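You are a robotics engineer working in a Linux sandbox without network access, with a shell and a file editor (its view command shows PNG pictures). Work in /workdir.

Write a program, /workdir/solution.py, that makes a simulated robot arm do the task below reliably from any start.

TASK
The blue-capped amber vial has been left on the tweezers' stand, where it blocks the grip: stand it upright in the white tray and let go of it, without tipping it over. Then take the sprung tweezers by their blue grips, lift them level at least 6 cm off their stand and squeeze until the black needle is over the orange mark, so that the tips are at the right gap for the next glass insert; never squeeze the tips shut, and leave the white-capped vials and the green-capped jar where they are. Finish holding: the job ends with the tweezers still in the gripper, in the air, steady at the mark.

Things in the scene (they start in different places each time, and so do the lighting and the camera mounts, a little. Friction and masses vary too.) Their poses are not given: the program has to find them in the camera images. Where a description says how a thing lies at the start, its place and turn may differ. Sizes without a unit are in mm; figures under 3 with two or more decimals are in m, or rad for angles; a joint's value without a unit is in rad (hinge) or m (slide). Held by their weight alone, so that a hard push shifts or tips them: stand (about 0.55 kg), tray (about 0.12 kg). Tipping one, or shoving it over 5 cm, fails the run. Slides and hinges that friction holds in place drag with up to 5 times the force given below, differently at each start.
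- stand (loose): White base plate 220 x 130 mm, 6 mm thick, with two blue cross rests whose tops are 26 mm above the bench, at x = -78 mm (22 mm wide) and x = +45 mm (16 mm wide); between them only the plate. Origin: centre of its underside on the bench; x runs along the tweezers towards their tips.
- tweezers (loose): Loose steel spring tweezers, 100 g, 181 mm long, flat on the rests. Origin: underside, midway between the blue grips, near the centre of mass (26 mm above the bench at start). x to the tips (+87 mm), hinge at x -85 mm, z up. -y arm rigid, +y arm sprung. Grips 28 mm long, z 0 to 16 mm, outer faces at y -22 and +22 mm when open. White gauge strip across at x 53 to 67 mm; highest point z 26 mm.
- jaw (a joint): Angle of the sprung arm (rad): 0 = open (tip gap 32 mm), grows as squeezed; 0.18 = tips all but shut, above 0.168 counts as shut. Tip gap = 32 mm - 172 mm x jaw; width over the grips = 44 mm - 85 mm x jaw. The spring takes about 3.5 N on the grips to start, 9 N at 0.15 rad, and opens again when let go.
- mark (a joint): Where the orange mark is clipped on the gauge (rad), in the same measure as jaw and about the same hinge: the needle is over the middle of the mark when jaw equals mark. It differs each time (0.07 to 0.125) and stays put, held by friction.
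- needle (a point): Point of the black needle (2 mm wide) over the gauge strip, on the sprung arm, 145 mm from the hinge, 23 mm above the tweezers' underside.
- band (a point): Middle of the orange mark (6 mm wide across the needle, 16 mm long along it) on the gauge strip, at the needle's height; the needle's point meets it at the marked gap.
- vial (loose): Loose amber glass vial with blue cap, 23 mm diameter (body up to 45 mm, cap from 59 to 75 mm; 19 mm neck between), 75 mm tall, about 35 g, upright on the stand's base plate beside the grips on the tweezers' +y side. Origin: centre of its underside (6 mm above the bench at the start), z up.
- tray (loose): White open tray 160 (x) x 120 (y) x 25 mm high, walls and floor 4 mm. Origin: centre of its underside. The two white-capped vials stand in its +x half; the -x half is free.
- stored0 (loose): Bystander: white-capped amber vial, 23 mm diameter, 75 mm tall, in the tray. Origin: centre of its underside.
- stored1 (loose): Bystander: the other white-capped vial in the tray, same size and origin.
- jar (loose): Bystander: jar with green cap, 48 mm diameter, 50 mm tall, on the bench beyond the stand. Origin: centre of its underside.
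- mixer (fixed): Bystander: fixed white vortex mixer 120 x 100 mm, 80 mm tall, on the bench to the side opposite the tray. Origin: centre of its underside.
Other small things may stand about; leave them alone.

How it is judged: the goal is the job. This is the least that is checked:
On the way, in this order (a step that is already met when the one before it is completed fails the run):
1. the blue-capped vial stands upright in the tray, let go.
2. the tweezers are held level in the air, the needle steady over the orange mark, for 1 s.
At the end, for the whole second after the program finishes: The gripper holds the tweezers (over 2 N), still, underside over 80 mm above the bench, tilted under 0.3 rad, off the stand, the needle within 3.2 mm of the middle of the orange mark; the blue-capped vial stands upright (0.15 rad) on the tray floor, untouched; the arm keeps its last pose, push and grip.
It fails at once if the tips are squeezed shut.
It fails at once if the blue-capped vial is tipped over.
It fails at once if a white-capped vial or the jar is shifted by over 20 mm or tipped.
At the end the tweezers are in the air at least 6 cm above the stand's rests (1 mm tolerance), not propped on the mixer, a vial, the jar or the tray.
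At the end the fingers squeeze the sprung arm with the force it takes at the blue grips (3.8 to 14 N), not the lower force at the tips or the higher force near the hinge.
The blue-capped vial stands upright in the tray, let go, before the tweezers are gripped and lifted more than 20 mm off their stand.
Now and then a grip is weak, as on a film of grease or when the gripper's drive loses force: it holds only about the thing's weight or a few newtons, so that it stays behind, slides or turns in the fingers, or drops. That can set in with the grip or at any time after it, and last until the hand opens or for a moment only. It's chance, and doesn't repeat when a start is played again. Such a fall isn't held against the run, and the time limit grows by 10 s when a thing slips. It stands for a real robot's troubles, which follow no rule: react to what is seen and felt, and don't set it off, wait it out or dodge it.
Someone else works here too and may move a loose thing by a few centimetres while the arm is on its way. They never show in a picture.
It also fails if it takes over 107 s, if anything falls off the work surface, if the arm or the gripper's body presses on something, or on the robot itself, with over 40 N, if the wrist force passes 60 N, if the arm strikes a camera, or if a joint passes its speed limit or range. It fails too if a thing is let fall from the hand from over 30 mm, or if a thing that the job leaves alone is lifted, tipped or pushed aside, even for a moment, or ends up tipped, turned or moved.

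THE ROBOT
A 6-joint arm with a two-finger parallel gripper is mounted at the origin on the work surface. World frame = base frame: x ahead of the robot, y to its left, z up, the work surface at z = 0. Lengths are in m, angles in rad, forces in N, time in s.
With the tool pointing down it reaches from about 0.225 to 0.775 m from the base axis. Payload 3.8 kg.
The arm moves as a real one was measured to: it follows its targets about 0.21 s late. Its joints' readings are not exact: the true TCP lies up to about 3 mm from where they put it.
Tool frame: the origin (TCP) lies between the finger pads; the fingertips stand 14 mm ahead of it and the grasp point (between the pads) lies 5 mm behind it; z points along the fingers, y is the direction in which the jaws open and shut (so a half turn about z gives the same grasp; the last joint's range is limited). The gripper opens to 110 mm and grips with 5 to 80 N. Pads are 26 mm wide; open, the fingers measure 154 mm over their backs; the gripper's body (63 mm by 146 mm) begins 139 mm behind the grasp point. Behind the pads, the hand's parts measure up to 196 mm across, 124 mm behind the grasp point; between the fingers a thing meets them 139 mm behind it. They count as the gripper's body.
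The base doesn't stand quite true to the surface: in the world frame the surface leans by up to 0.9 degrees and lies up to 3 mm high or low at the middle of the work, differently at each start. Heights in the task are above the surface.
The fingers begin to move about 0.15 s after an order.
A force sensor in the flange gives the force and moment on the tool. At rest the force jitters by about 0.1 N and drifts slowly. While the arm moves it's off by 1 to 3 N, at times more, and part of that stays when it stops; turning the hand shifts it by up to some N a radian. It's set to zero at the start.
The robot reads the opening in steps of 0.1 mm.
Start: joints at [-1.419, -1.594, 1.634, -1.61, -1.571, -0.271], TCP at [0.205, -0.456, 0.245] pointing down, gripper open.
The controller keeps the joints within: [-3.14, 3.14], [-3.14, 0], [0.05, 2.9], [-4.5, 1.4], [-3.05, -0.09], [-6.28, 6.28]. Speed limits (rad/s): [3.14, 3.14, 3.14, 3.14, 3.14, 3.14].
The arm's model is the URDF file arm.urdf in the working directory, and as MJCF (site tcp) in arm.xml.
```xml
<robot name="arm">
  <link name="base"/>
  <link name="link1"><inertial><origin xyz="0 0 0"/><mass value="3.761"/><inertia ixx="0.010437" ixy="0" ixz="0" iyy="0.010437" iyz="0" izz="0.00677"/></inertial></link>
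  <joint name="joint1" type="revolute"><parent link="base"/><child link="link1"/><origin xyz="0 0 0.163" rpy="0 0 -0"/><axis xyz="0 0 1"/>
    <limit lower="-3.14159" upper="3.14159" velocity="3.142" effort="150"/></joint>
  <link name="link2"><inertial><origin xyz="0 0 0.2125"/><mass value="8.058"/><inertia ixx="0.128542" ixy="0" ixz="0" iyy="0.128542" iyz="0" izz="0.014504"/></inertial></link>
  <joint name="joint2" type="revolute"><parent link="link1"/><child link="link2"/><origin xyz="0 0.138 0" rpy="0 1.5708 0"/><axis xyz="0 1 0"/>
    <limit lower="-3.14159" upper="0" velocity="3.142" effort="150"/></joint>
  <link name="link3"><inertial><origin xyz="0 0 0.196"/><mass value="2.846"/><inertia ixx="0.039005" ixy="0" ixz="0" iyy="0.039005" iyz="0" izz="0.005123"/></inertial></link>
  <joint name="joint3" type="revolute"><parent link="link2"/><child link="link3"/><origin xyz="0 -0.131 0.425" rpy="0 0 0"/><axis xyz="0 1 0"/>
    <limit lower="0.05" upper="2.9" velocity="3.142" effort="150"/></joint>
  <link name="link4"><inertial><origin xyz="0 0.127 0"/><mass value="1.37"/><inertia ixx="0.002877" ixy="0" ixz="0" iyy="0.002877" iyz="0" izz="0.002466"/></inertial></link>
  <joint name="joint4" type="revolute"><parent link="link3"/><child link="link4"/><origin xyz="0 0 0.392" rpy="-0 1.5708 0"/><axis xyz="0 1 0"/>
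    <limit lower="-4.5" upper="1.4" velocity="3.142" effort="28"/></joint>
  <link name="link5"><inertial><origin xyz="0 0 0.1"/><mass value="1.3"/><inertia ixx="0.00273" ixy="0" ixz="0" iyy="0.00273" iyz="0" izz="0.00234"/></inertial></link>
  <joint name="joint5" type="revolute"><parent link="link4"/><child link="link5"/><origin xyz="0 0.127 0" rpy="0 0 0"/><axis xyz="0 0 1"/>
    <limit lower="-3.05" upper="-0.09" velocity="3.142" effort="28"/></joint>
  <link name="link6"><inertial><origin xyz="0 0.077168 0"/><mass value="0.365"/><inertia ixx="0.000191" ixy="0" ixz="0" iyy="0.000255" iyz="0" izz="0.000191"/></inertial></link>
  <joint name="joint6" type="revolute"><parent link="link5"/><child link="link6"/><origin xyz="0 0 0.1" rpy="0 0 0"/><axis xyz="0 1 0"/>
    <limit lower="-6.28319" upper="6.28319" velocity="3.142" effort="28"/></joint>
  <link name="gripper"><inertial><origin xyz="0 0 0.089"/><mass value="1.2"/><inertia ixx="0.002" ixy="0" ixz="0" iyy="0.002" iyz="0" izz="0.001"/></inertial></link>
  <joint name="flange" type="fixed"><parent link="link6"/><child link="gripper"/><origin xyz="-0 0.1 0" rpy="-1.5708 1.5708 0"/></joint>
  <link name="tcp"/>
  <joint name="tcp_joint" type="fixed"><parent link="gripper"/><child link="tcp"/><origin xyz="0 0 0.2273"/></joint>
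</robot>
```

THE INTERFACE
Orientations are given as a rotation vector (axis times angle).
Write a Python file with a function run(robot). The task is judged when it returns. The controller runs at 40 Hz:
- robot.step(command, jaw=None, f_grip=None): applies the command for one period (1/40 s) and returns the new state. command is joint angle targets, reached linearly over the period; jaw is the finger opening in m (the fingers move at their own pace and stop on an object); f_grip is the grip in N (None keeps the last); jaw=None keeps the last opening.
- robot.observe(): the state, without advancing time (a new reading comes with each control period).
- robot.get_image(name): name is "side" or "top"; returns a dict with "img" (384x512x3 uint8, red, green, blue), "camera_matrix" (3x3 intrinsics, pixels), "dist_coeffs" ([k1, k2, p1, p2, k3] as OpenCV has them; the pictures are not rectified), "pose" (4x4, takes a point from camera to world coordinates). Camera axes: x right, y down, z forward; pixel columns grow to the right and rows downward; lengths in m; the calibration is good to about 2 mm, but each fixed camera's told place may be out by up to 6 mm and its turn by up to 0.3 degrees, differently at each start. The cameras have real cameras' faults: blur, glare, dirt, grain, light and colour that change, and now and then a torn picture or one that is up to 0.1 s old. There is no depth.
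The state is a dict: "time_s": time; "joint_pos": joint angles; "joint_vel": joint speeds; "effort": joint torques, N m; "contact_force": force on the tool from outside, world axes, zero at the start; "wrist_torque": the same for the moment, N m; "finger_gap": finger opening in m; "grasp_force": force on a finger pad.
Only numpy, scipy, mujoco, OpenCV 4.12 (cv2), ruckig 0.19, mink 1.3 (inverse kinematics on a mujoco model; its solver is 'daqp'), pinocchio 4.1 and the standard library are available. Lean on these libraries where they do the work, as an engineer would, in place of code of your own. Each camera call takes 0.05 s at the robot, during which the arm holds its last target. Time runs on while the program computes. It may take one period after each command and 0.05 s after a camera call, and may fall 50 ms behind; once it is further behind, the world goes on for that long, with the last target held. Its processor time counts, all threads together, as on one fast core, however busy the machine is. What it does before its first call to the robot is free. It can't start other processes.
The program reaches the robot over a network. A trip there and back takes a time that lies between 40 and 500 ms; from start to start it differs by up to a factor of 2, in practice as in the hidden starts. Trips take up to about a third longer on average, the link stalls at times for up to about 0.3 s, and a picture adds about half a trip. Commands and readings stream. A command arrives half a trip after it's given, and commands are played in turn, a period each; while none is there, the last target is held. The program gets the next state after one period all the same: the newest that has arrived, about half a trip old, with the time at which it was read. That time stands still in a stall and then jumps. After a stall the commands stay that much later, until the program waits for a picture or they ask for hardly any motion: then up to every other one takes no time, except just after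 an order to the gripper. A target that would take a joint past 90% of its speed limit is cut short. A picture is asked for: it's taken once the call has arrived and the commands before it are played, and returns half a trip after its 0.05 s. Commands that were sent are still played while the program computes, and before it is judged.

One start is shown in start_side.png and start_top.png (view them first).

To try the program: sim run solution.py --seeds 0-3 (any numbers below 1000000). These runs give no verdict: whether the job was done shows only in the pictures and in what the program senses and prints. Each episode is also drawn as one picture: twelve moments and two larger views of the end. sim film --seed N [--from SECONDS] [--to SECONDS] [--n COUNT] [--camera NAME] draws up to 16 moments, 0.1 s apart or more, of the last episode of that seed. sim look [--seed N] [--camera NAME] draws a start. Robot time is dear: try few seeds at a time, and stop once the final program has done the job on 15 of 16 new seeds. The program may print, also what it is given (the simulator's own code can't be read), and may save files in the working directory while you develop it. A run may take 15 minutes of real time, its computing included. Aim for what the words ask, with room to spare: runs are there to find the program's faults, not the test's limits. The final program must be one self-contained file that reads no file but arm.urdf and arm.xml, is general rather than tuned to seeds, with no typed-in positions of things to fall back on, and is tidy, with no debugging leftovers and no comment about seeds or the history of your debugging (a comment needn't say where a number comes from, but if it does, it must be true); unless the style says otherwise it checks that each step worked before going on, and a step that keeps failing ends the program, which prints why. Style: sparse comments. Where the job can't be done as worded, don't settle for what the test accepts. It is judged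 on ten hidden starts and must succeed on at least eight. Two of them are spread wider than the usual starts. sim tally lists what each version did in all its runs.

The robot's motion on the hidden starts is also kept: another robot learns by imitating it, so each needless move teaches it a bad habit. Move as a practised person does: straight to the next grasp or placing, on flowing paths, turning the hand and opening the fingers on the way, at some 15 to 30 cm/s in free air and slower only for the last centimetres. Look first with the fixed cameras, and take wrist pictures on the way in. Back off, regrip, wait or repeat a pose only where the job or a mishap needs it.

View /workdir/start_side.png

View /workdir/start_top.png

```bash
cd /workdir; ls -la; cat arm.xml; sim --help; nproc; python -V
```

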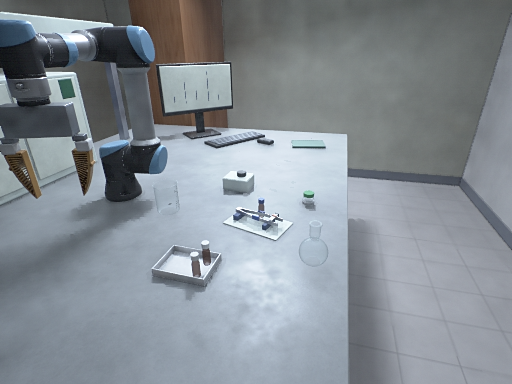

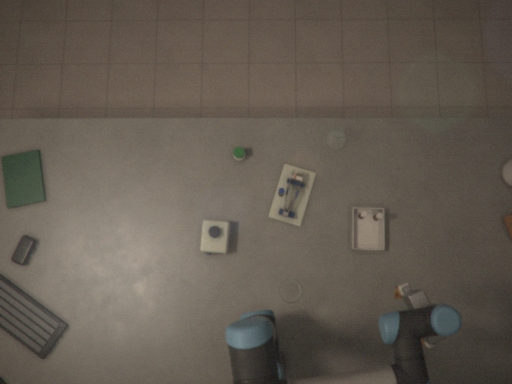

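```text
total 492
drwxr-xr-x  3 agent agent   4096 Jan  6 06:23 .
drwxr-xr-x 23 root  root    4096 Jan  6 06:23 ..
-rw-r--r--  1 agent agent   2853 Jan  1  1970 arm.urdf
-rw-r--r--  1 agent agent   1907 Jan  1  1970 arm.xml
drwxr-xr-x  2 agent agent   4096 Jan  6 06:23 pics
-rw-r--r--  1 agent agent 237488 Jan  1  1970 start_side.png
-rw-r--r--  1 agent agent 242967 Jan  1  1970 start_top.png
<mujoco model="arm">
  <compiler angle="radian" eulerseq="XYZ"/>
  <worldbody>
    <body name="link1" pos="0 0 0.163" euler="0 0 -0">
      <joint name="joint1" axis="0 0 1" range="-3.14159 3.14159" armature="2.93"/>
      <inertial pos="0 0 0" mass="3.761" fullinertia="0.010437 0.010437 0.00677 0 0 0"/>
      <body name="link2" pos="0 0.138 0" euler="0 1.5708 0">
        <joint name="joint2" axis="0 1 0" range="-3.14159 0" armature="2.94"/>
        <inertial pos="0 0 0.2125" mass="8.058" fullinertia="0.128542 0.128542 0.014504 0 0 0"/>
        <body name="link3" pos="0 -0.131 0.425" euler="0 0 0">
          <joint name="joint3" axis="0 1 0" range="0.05 2.9" armature="2.6"/>
          <inertial pos="0 0 0.196" mass="2.846" fullinertia="0.039005 0.039005 0.005123 0 0 0"/>
          <body name="link4" pos="0 0 0.392" euler="-0 1.5708 0">
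            <joint name="joint4" axis="0 1 0" range="-4.5 1.4" armature="0.307"/>
            <inertial pos="0 0.127 0" mass="1.37" fullinertia="0.002877 0.002877 0.002466 0 0 0"/>
            <body name="link5" pos="0 0.127 0" euler="0 0 0">
              <joint name="joint5" axis="0 0 1" range="-3.05 -0.09" armature="0.302"/>
              <inertial pos="0 0 0.1" mass="1.3" fullinertia="0.00273 0.00273 0.00234 0 0 0"/>
              <body name="link6" pos="0 0 0.1" euler="0 0 0">
                <joint name="joint6" axis="0 1 0" range="-6.28319 6.28319" armature="0.292"/>
                <inertial pos="0 0.077168 0" mass="0.365" fullinertia="0.000191 0.000255 0.000191 0 0 0"/>
                <body name="gripper" pos="-0 0.1 0" euler="-1.5708 1.5708 0">
                  <inertial pos="0 0 0.089" mass="1.2" diaginertia="0.002 0.002 0.001"/>
                  <site name="tcp" pos="0 0 0.2273"/>
                </body>
              </body>
            </body>
          </body>
        </body>
      </body>
    </body>
  </worldbody>
</mujoco>usage: sim [-h] {run,look,film,tally} ...

positional arguments:
  {run,look,film,tally}

options:
  -h, --help            show this help message and exit
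4
Python 3.13.15
```

```bash
cd /workdir; sim run --help; sim look --help; sim film --help; sim tally; ls pics
python -c "
import cv2
a=cv2.imread('start_side.png');b=cv2.imread('start_top.png')
cv2.imwrite('/tmp/a.png',cv2.resize(a[160:300,140:340],None,fx=6,fy=6,interpolation=cv2.INTER_CUBIC))
cv2.imwrite('/tmp/b.png',cv2.resize(b[130:270,195:395],None,fx=6,fy=6,interpolation=cv2.INTER_CUBIC))
"
```

View /tmp/a.png

View /tmp/b.png

```text
usage: sim run [-h] [--seeds SEEDS] [--film] program

positional arguments:
  program

options:
  -h, --help     show this help message and exit
  --seeds SEEDS
  --film
usage: sim look [-h] [--seed SEED] [--camera CAMERA]

options:
  -h, --help       show this help message and exit
  --seed SEED
  --camera CAMERA
usage: sim film [-h] [--seed SEED] [--from START] [--to STOP] [--n N]
                [--camera CAMERA]

options:
  -h, --help       show this help message and exit
  --seed SEED
  --from START
  --to STOP
  --n N
  --camera CAMERA
no runs yet
```

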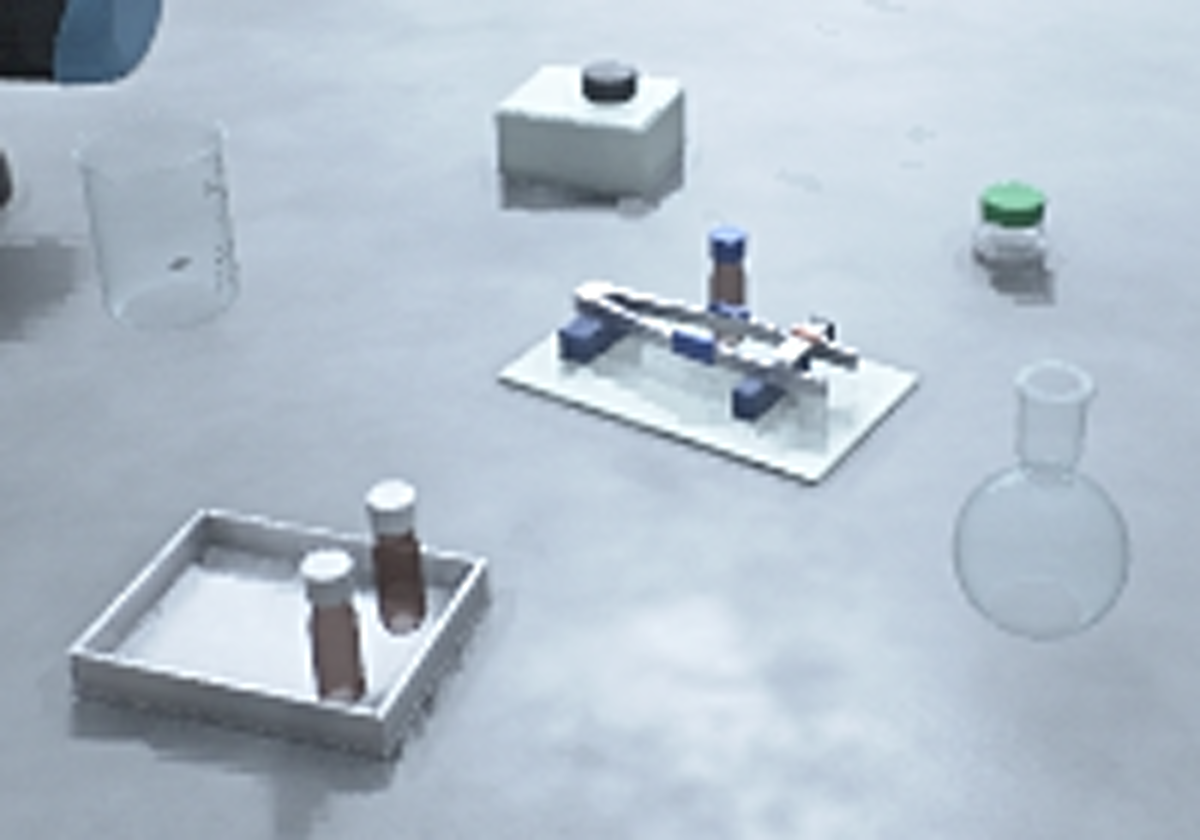

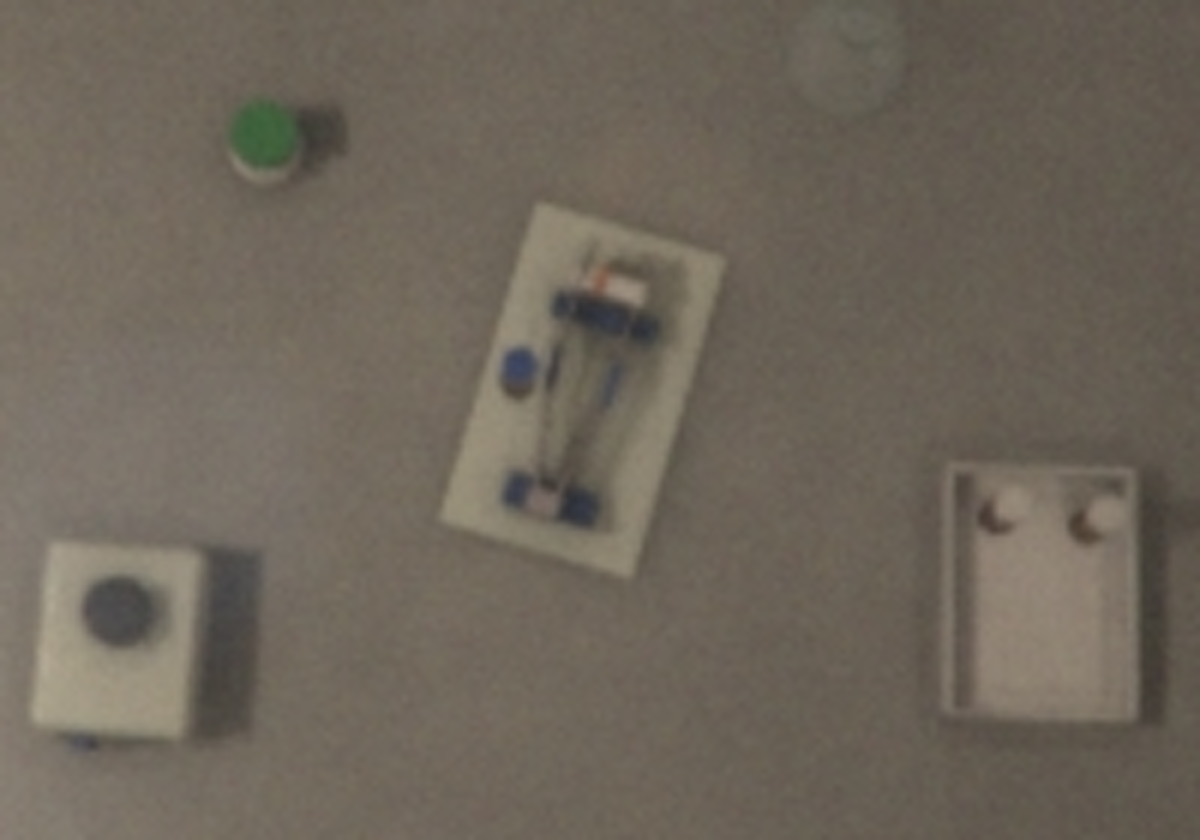

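```bash
cd /workdir; time sim look --seed 1; ls -la pics; sim look --seed 2 --camera top; ls pics
mkdir -p dev data; cat > dev/grab.py <<'E'
import numpy as np, pickle, time
def run(robot):
    np.set_printoptions(precision=4,suppress=True)
    s=robot.observe(); print(s)
    out=[]
    for i in range(4):
        for n in ('top','side'):
            d=robot.get_image(n); d['name']=n; d['t']=robot.observe()['time_s']; out.append(d)
    for d in out[:2]: print({k:v for k,v in d.items() if k!='img'})
    print([d['t'] for d in out])
    pickle.dump(out,open('data/grab_%d.pkl'%time.time_ns(),'wb'))
E
time sim run dev/grab.py --seeds 0-1; ls data pics
```

```text
picture: /workdir/pics/look_1.png
total 224
drwxr-xr-x 2 agent agent   4096 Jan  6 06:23 .
drwxr-xr-x 3 agent agent   4096 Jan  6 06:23 ..
-rw-r--r-- 1 agent agent 217542 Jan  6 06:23 look_1.png
picture: /workdir/pics/look_2.png
look_1.png
look_2.png
seed 0: ran (5.25 s)
  peaks (forces smoothed over 0.04 s; joint_speed as a share of its limit): {'wrist_N': 0.02, 'joint_speed': 0.0}
  printed:
    {'time_s': 0.0, 'joint_pos': array([-1.4193, -1.5943,  1.6338, -1.6103, -1.5708, -0.2713]), 'joint_vel': array([ 0.0002, -0.0004, -0.0009, -0.0006, -0.0013,  0.    ]), 'effort': array([ -0.1348, -22.8936, -24.603 ,  -2.8709,  -0.0261,   0.0097]), 'contact_force': array([0., 0., 0.]), 'wrist_torque': array([-0.0001, -0.0012,  0.0007]), 'grasp_force': 0.0, 'finger_gap': 0.110553}
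    {'camera_matrix': array([[487.04,   0.  , 267.66],
           [  0.  , 487.04, 199.82],
           [  0.  ,   0.  ,   1.  ]]), 'dist_coeffs': array([-0.0148,  0.    ,  0.    ,  0.    ,  0.    ]), 'pose': array([[-0.0073, -0.9851,  0.1716,  0.3158],
           [-0.9999,  0.0086,  0.0066, -0.0426],
           [-0.008 , -0.1716, -0.9851,  1.8412],
           [ 0.    ,  0.    ,  0.    ,  1.    ]]), 'name': 'top', 't': 0.3333}
    {'camera_matrix': array([[304.08,   0.  , 255.58],
           [  0.  , 304.08, 193.74],
           [  0.  ,   0.  ,   1.  ]]), 'dist_coeffs': array([0., 0., 0., 0., 0.]), 'pose': array([[ 0.9652,  0.1236, -0.2304,  0.8897],
           [ 0.2612, -0.4181,  0.87  , -1.0192],
           [ 0.0112, -0.8999, -0.4359,  0.5603],
           [ 0.    ,  0.    ,  0.    ,  1.    ]]), 'name': 'side', 't': 0.8}
    [0.3333, 0.8, 1.3083, 1.8333, 2.3083, 2.7667, 3.3, 3.8083]
seed 1: ran (4.54 s)
  peaks (forces smoothed over 0.04 s; joint_speed as a share of its limit): {'wrist_N': 0.03, 'joint_speed': 0.0}
  printed:
    {'time_s': 0.0, 'joint_pos': array([-1.4193, -1.5943,  1.6338, -1.6103, -1.5708, -0.2713]), 'joint_vel': array([-0.0004,  0.0001, -0.0006,  0.0003,  0.0014,  0.0009]), 'effort': array([  0.3035, -23.2343, -24.566 ,  -2.8488,   0.0363,   0.0224]), 'contact_force': array([0., 0., 0.]), 'wrist_torque': array([0.0136, 0.0091, 0.0051]), 'grasp_force': 0.0, 'finger_gap': 0.110553}
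    {'camera_matrix': array([[487.04,   0.  , 267.66],
           [  0.  , 487.04, 199.82],
           [  0.  ,   0.  ,   1.  ]]), 'dist_coeffs': array([-0.0148,  0.    ,  0.    ,  0.    ,  0.    ]), 'pose': array([[-0.0199, -0.9862,  0.1646,  0.3209],
           [-0.9998,  0.0205,  0.0015, -0.0151],
           [-0.0048, -0.1645, -0.9864,  1.8633],
           [ 0.    ,  0.    ,  0.    ,  1.    ]]), 'name': 'top', 't': 0.275}
    {'camera_matrix': array([[304.08,   0.  , 255.58],
           [  0.  , 304.08, 193.74],
           [  0.  ,   0.  ,   1.  ]]), 'dist_coeffs': array([0., 0., 0., 0., 0.]), 'pose': array([[ 0.9686,  0.0792, -0.2355,  0.8963],
           [ 0.2456, -0.4486,  0.8593, -0.9997],
           [-0.0376, -0.8902, -0.454 ,  0.5777],
           [ 0.    ,  0.    ,  0.    ,  1.    ]]), 'name': 'side', 't': 0.6333}
    [0.275, 0.6333, 1.075, 1.4667, 1.9417, 2.3417, 2.7333, 3.125]
2 run
data:
grab_1799216652003985411.pkl
grab_1799216655792037382.pkl

pics:
look_1.png
look_2.png

real	0m4.997s
user	0m0.057s
sys	0m0.016s

real	0m15.247s
user	0m0.055s
sys	0m0.027s
```

View /workdir/pics/look_1.png

View /workdir/pics/look_2.png

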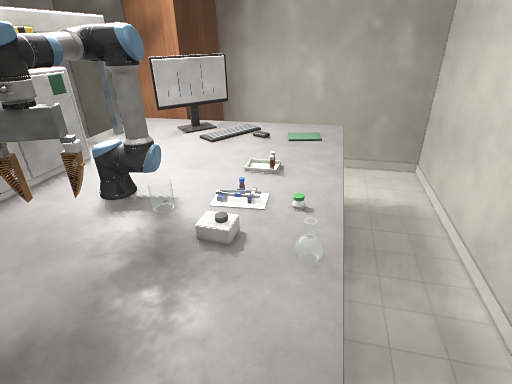

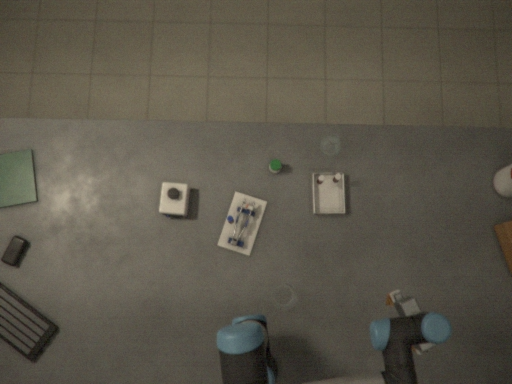

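```bash
cd /workdir; mkdir -p looks; for s in $(seq 0 23); do for c in top side; do sim look --seed $s --camera $c >/dev/null; cp pics/look_$s.png looks/${c}_$s.png; done; done; rm pics/look_*
python -c "
import cv2,numpy as np
for c,sl in (('top',np.s_[110:320,130:410]),('side',np.s_[130:340,110:390])):
  for k in range(2):
    im=[cv2.resize(cv2.imread(f'looks/{c}_{s}.png')[sl],None,fx=1.6,fy=1.6,interpolation=cv2.INTER_CUBIC) for s in range(12*k,12*k+12)]
    cv2.imwrite(f'/tmp/{c}{k}.png',np.vstack([np.hstack(im[i*4:i*4+4]) for i in range(3)]))
"; sim tally
```

View /tmp/top0.png

View /tmp/side0.png

View /tmp/top1.png

View /tmp/side1.png

```text
version 1, dev/grab.py: 2 runs, on seeds 0-1; peak wrist force 0 N, highest fall 0 mm, largest shift of a thing to be left alone 0 mm
The program as it stands hasn't run.
cp: cannot stat 'pics/look_0.png': No such file or directory
cp: cannot stat 'pics/look_0.png': No such file or directory
[ WARN:0@0.052] global loadsave.cpp:275 findDecoder imread_('looks/top_0.png'): can't open/read file: check file path/integrity
Traceback (most recent call last):
  File "<string>", line 5, in <module>
    im=[cv2.resize(cv2.imread(f'looks/{c}_{s}.png')[sl],None,fx=1.6,fy=1.6,interpolation=cv2.INTER_CUBIC) for s in range(12*k,12*k+12)]
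                   ~~~~~~~~~~~~~~~~~~~~~~~~~~~~~~~~^^^^
TypeError: 'NoneType' object is not subscriptable
```

```text
The path /tmp/top0.png does not exist. Please provide a valid path.
```

```text
The path /tmp/side0.png does not exist. Please provide a valid path.
```

```text
The path /tmp/top1.png does not exist. Please provide a valid path.
```

```text
The path /tmp/side1.png does not exist. Please provide a valid path.
```

```bash
cd /workdir; ls pics looks; sim look --seed 0 --camera top; ls pics
python -c "
import cv2,numpy as np
for c,sl in (('top',np.s_[110:320,130:410]),('side',np.s_[130:340,110:390])):
  for k in range(2):
    im=[cv2.resize(cv2.imread(f'looks/{c}_{max(s,1)}.png')[sl],None,fx=1.6,fy=1.6,interpolation=cv2.INTER_CUBIC) for s in range(12*k,12*k+12)]
    cv2.imwrite(f'/tmp/{c}{k}.png',np.vstack([np.hstack(im[i*4:i*4+4]) for i in range(3)]))
"
```

View /tmp/top0.png

View /tmp/side0.png

View /tmp/top1.png

View /tmp/side1.png

```text
looks:
side_1.png
side_10.png
side_11.png
side_12.png
side_13.png
side_14.png
side_15.png
side_16.png
side_17.png
side_18.png
side_19.png
side_2.png
side_20.png
side_21.png
side_22.png
side_23.png
side_3.png
side_4.png
side_5.png
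side_6.png
side_7.png
side_8.png
side_9.png
top_1.png
top_10.png
top_11.png
top_12.png
top_13.png
top_14.png
top_15.png
top_16.png
top_17.png
top_18.png
top_19.png
top_2.png
top_20.png
top_21.png
top_22.png
top_23.png
top_3.png
top_4.png
top_5.png
top_6.png
top_7.png
top_8.png
top_9.png

pics:
picture: /workdir/pics/look_51.png
look_51.png
```

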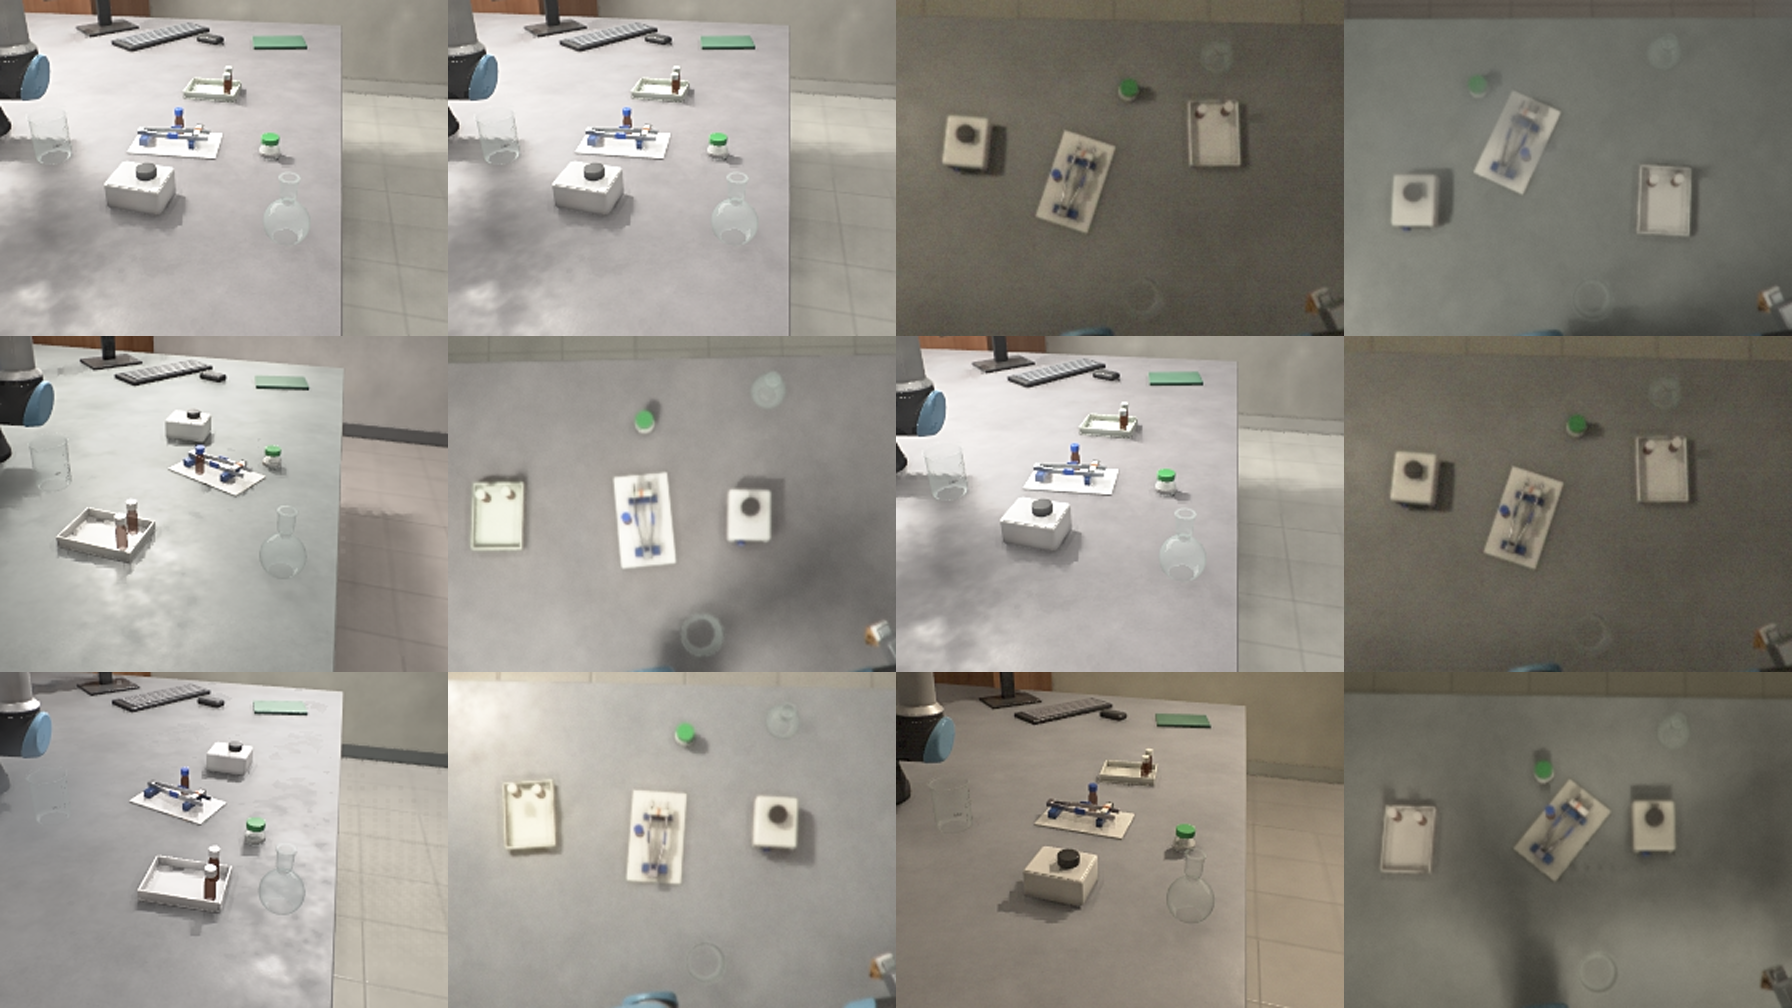

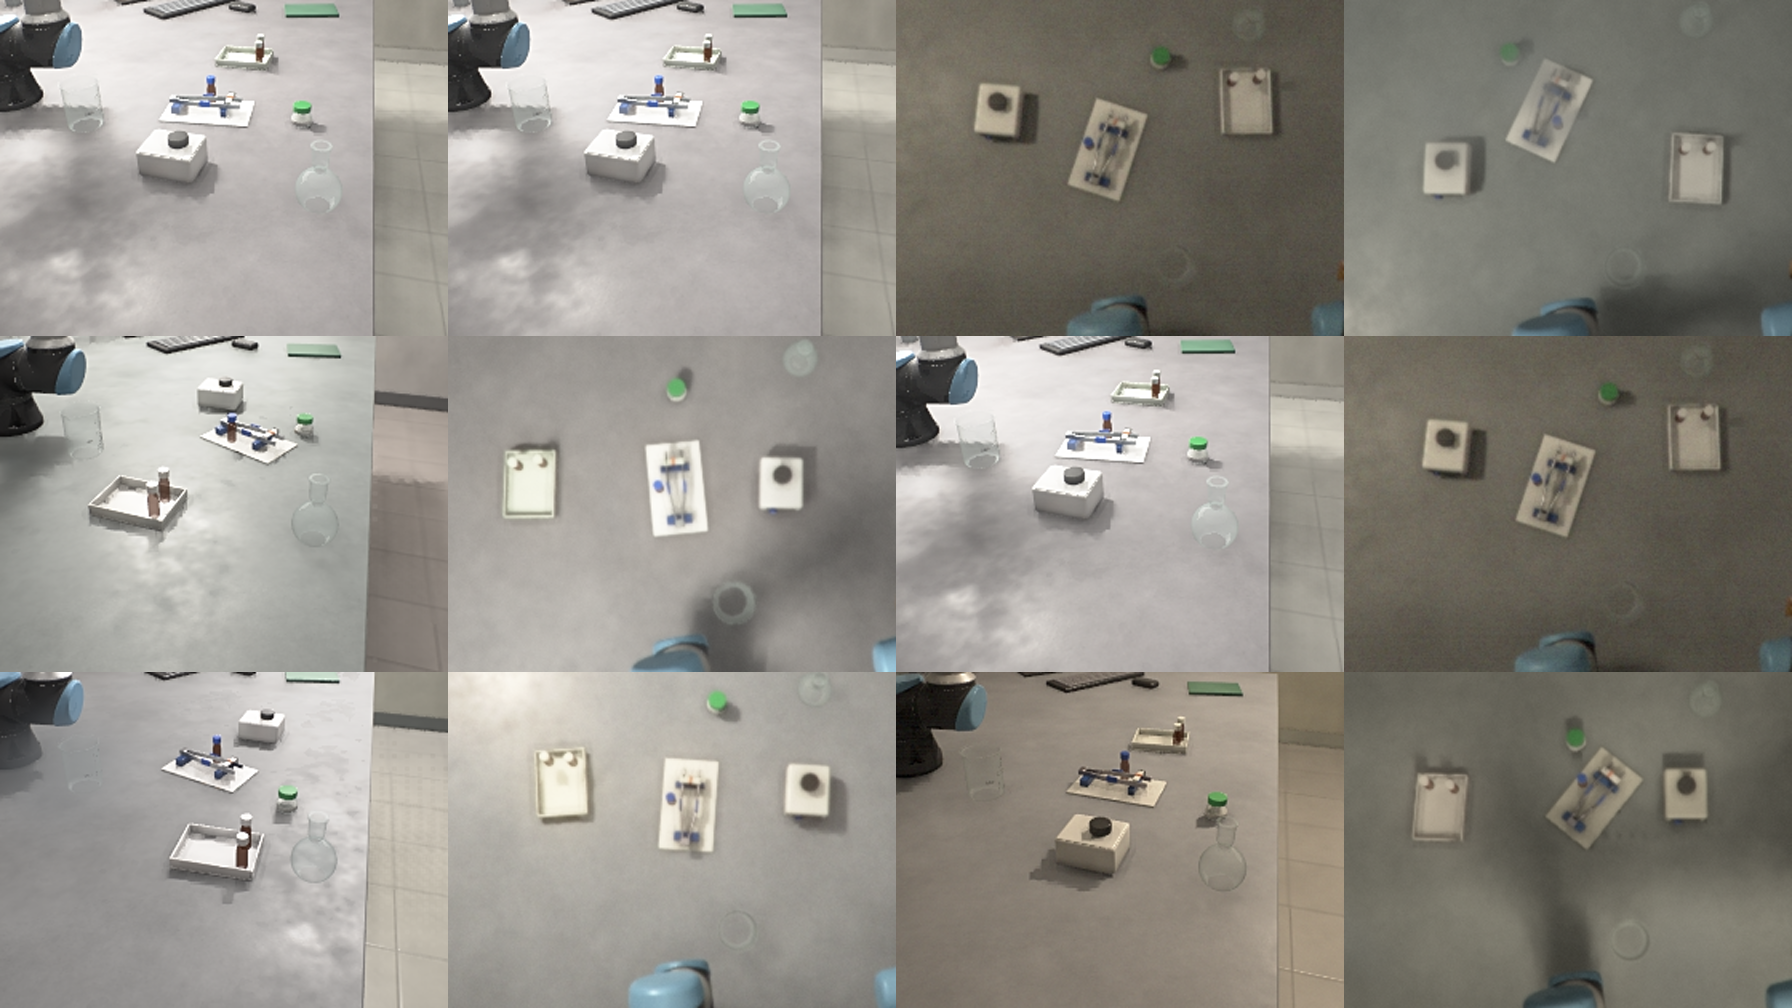

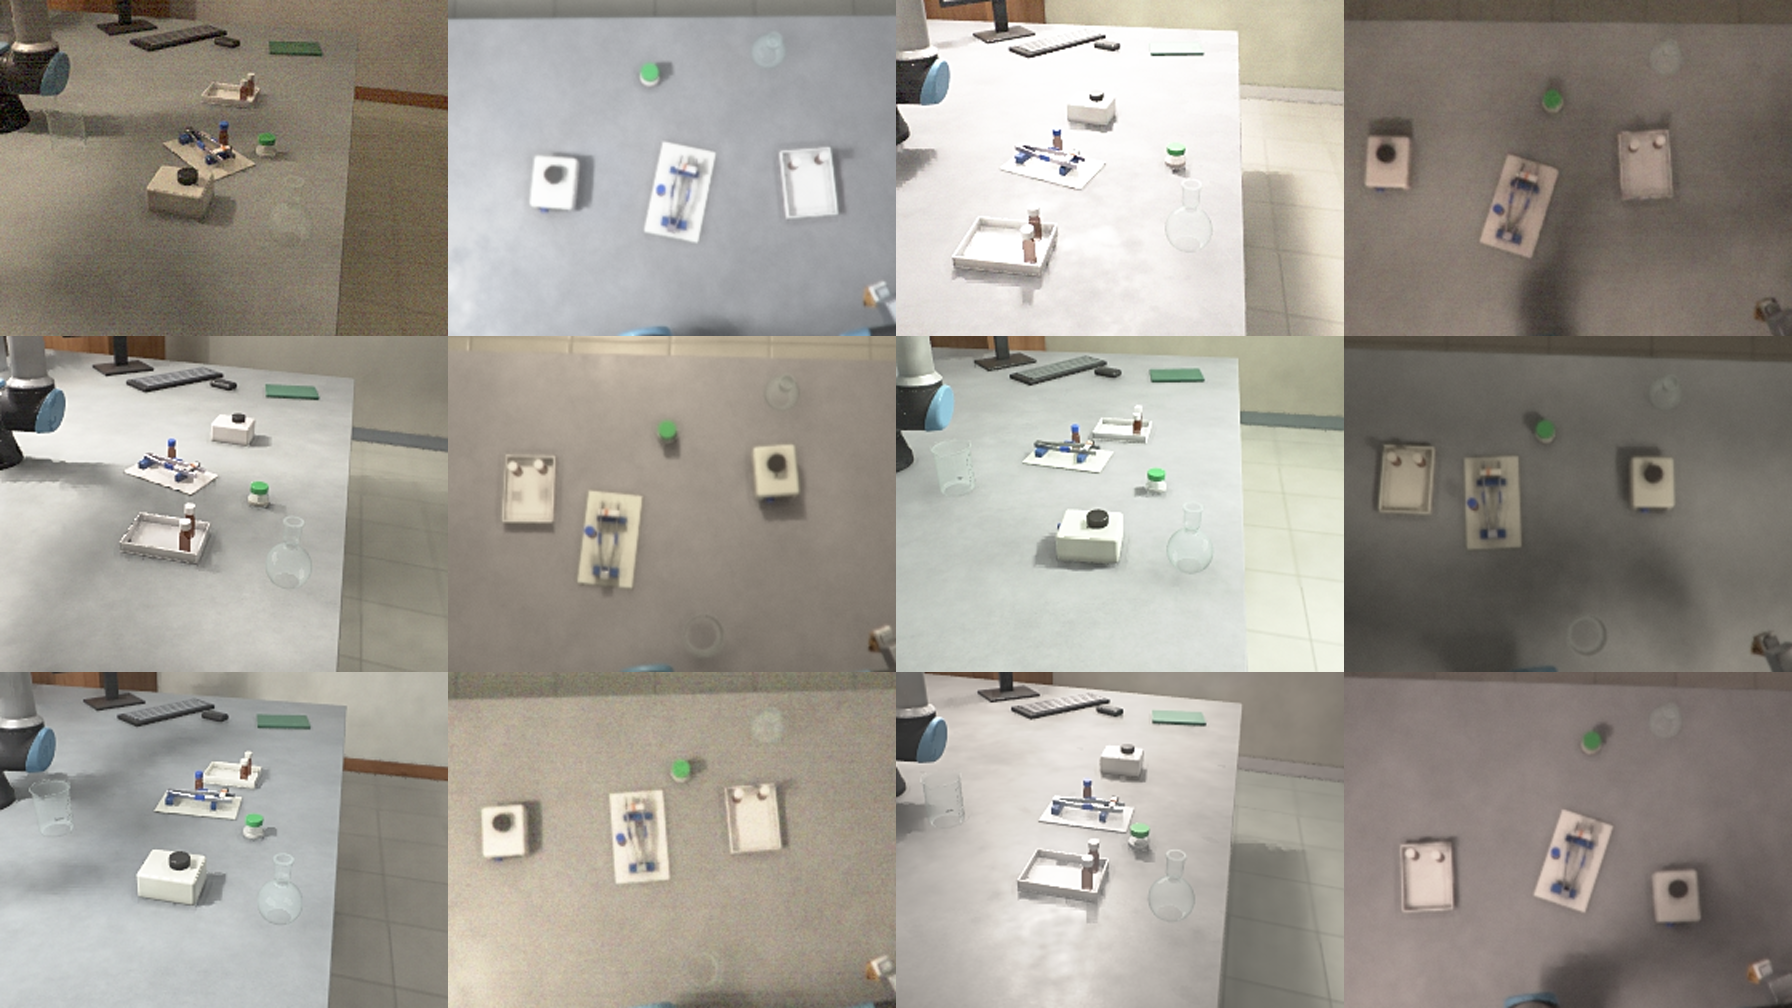

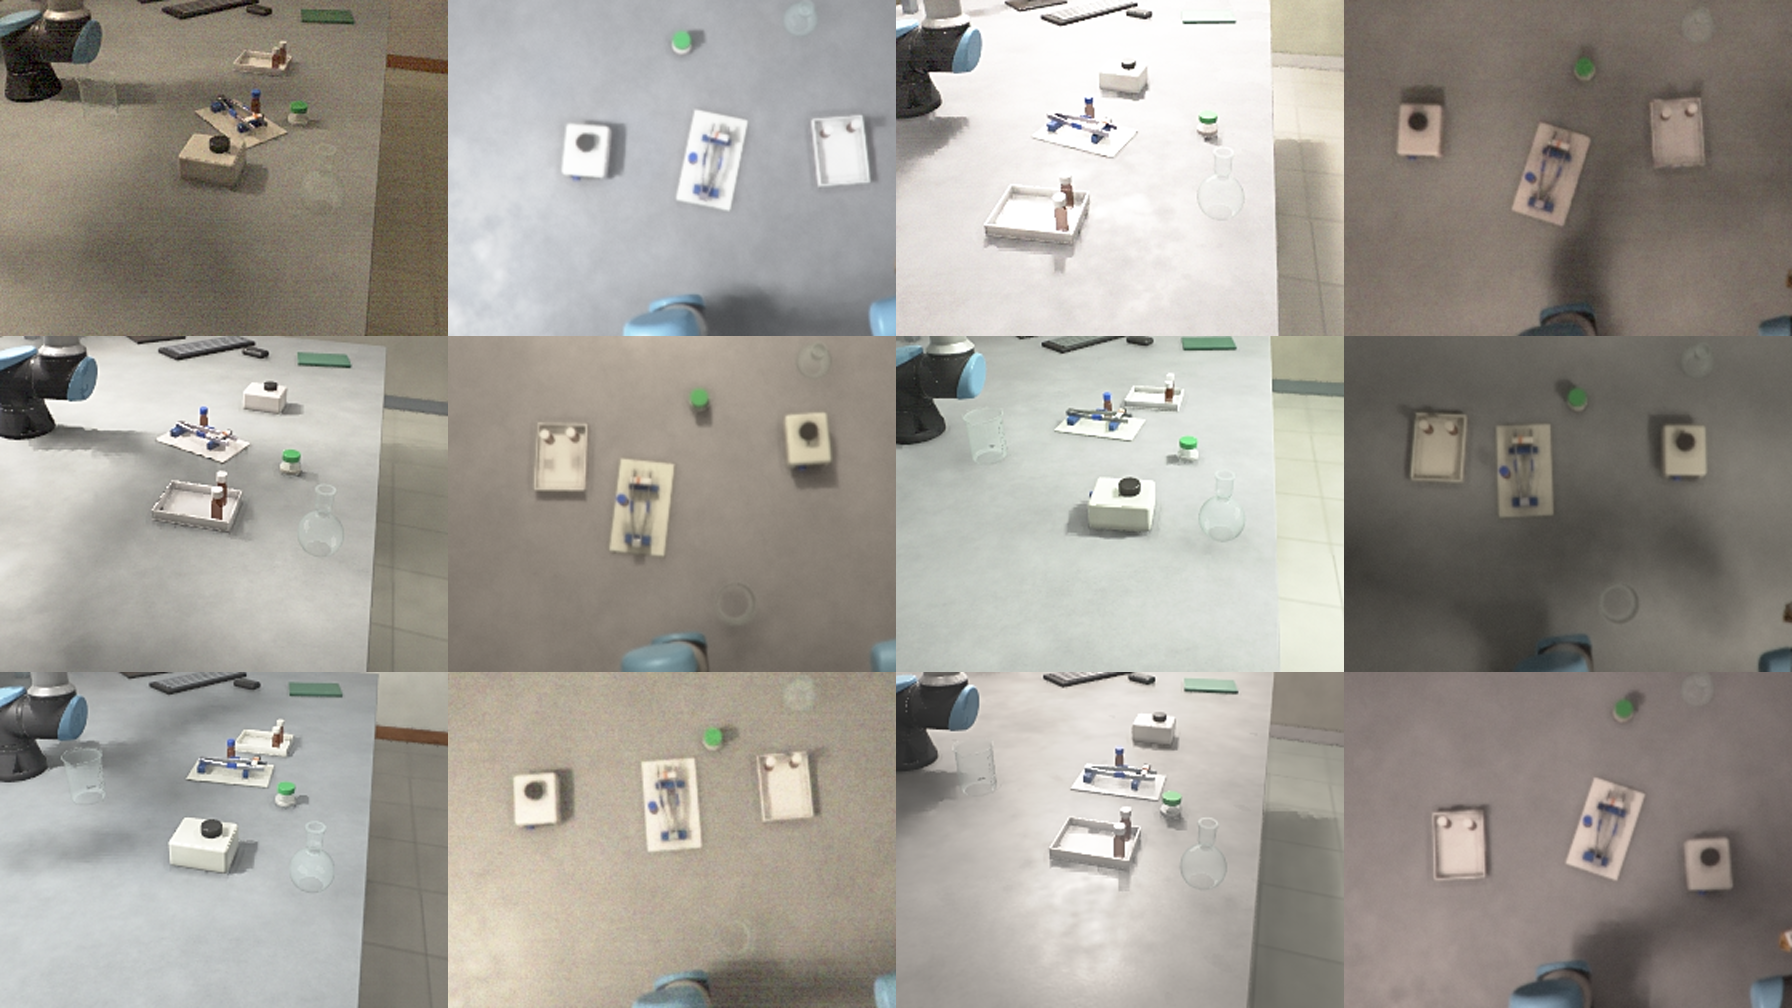

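```bash
cd /workdir; cat > dev/z.py <<'E'
import pickle,glob,cv2,numpy as np
rows=[]
for f in sorted(glob.glob('data/grab_*')):
    D=pickle.load(open(f,'rb'))
    r=[]
    for n in('top','side'):
        ims=[d['img'] for d in D if d['name']==n]; d=[d for d in D if d['name']==n][0]
        print([im.mean((0,1)).round(1) for im in ims], np.std(ims[0].astype(float)-ims[1])/1.41)
        m=np.mean(ims,0)
        P=np.linalg.inv(d['pose']); c=[.62,.06,0] if not rows else [.51,-.01,0]
        p=d['camera_matrix']@(P[:3,:3]@c+P[:3,3]); u,v=(p[:2]/p[2]).astype(int)
        r.append(cv2.resize(m[v-42:v+42,u-45:u+45,::-1].astype(np.uint8),None,fx=8,fy=8,interpolation=cv2.INTER_CUBIC))
    rows.append(np.hstack(r))
cv2.imwrite('/tmp/a.png',np.vstack(rows))
D=pickle.load(open(f,'rb'))
t=np.mean([d['img'] for d in D if d['name']=='top'],0)[...,::-1].astype(np.uint8)
s=np.mean([d['img'] for d in D if d['name']=='side'],0)[...,::-1].astype(np.uint8)
cv2.imwrite('/tmp/b.png',np.hstack([cv2.resize(t[254:384,350:480],None,fx=6,fy=6,interpolation=cv2.INTER_CUBIC),cv2.resize(s[85:215,0:130],None,fx=6,fy=6,interpolation=cv2.INTER_CUBIC)]))
E
python dev/z.py; sim film --seed 0 --camera foo
```

View /tmp/a.png

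View /tmp/b.png

```text
[array([117.3, 115.5, 109.5]), array([188.5, 186. , 177.3]), array([117.3, 115.5, 109.5]), array([78.1, 76.9, 72.6])] 7.8960967058300735
[array([153.9, 149.3, 142.9]), array([159.4, 154.6, 148. ]), array([151.6, 147. , 140.7]), array([153.9, 149.3, 142.9])] 4.197717581645898
[array([104.8, 103.6,  95.9]), array([104.8, 103.6,  95.9]), array([104.8, 103.6,  95.9]), array([113.4, 112.1, 103.8])] 1.1281242960705717
[array([145.6, 141.9, 135.4]), array([149.6, 145.8, 139.1]), array([145.6, 141.9, 135.4]), array([149.2, 145.4, 138.8])] 0.796939014450511
refused: cameras: side, top
```

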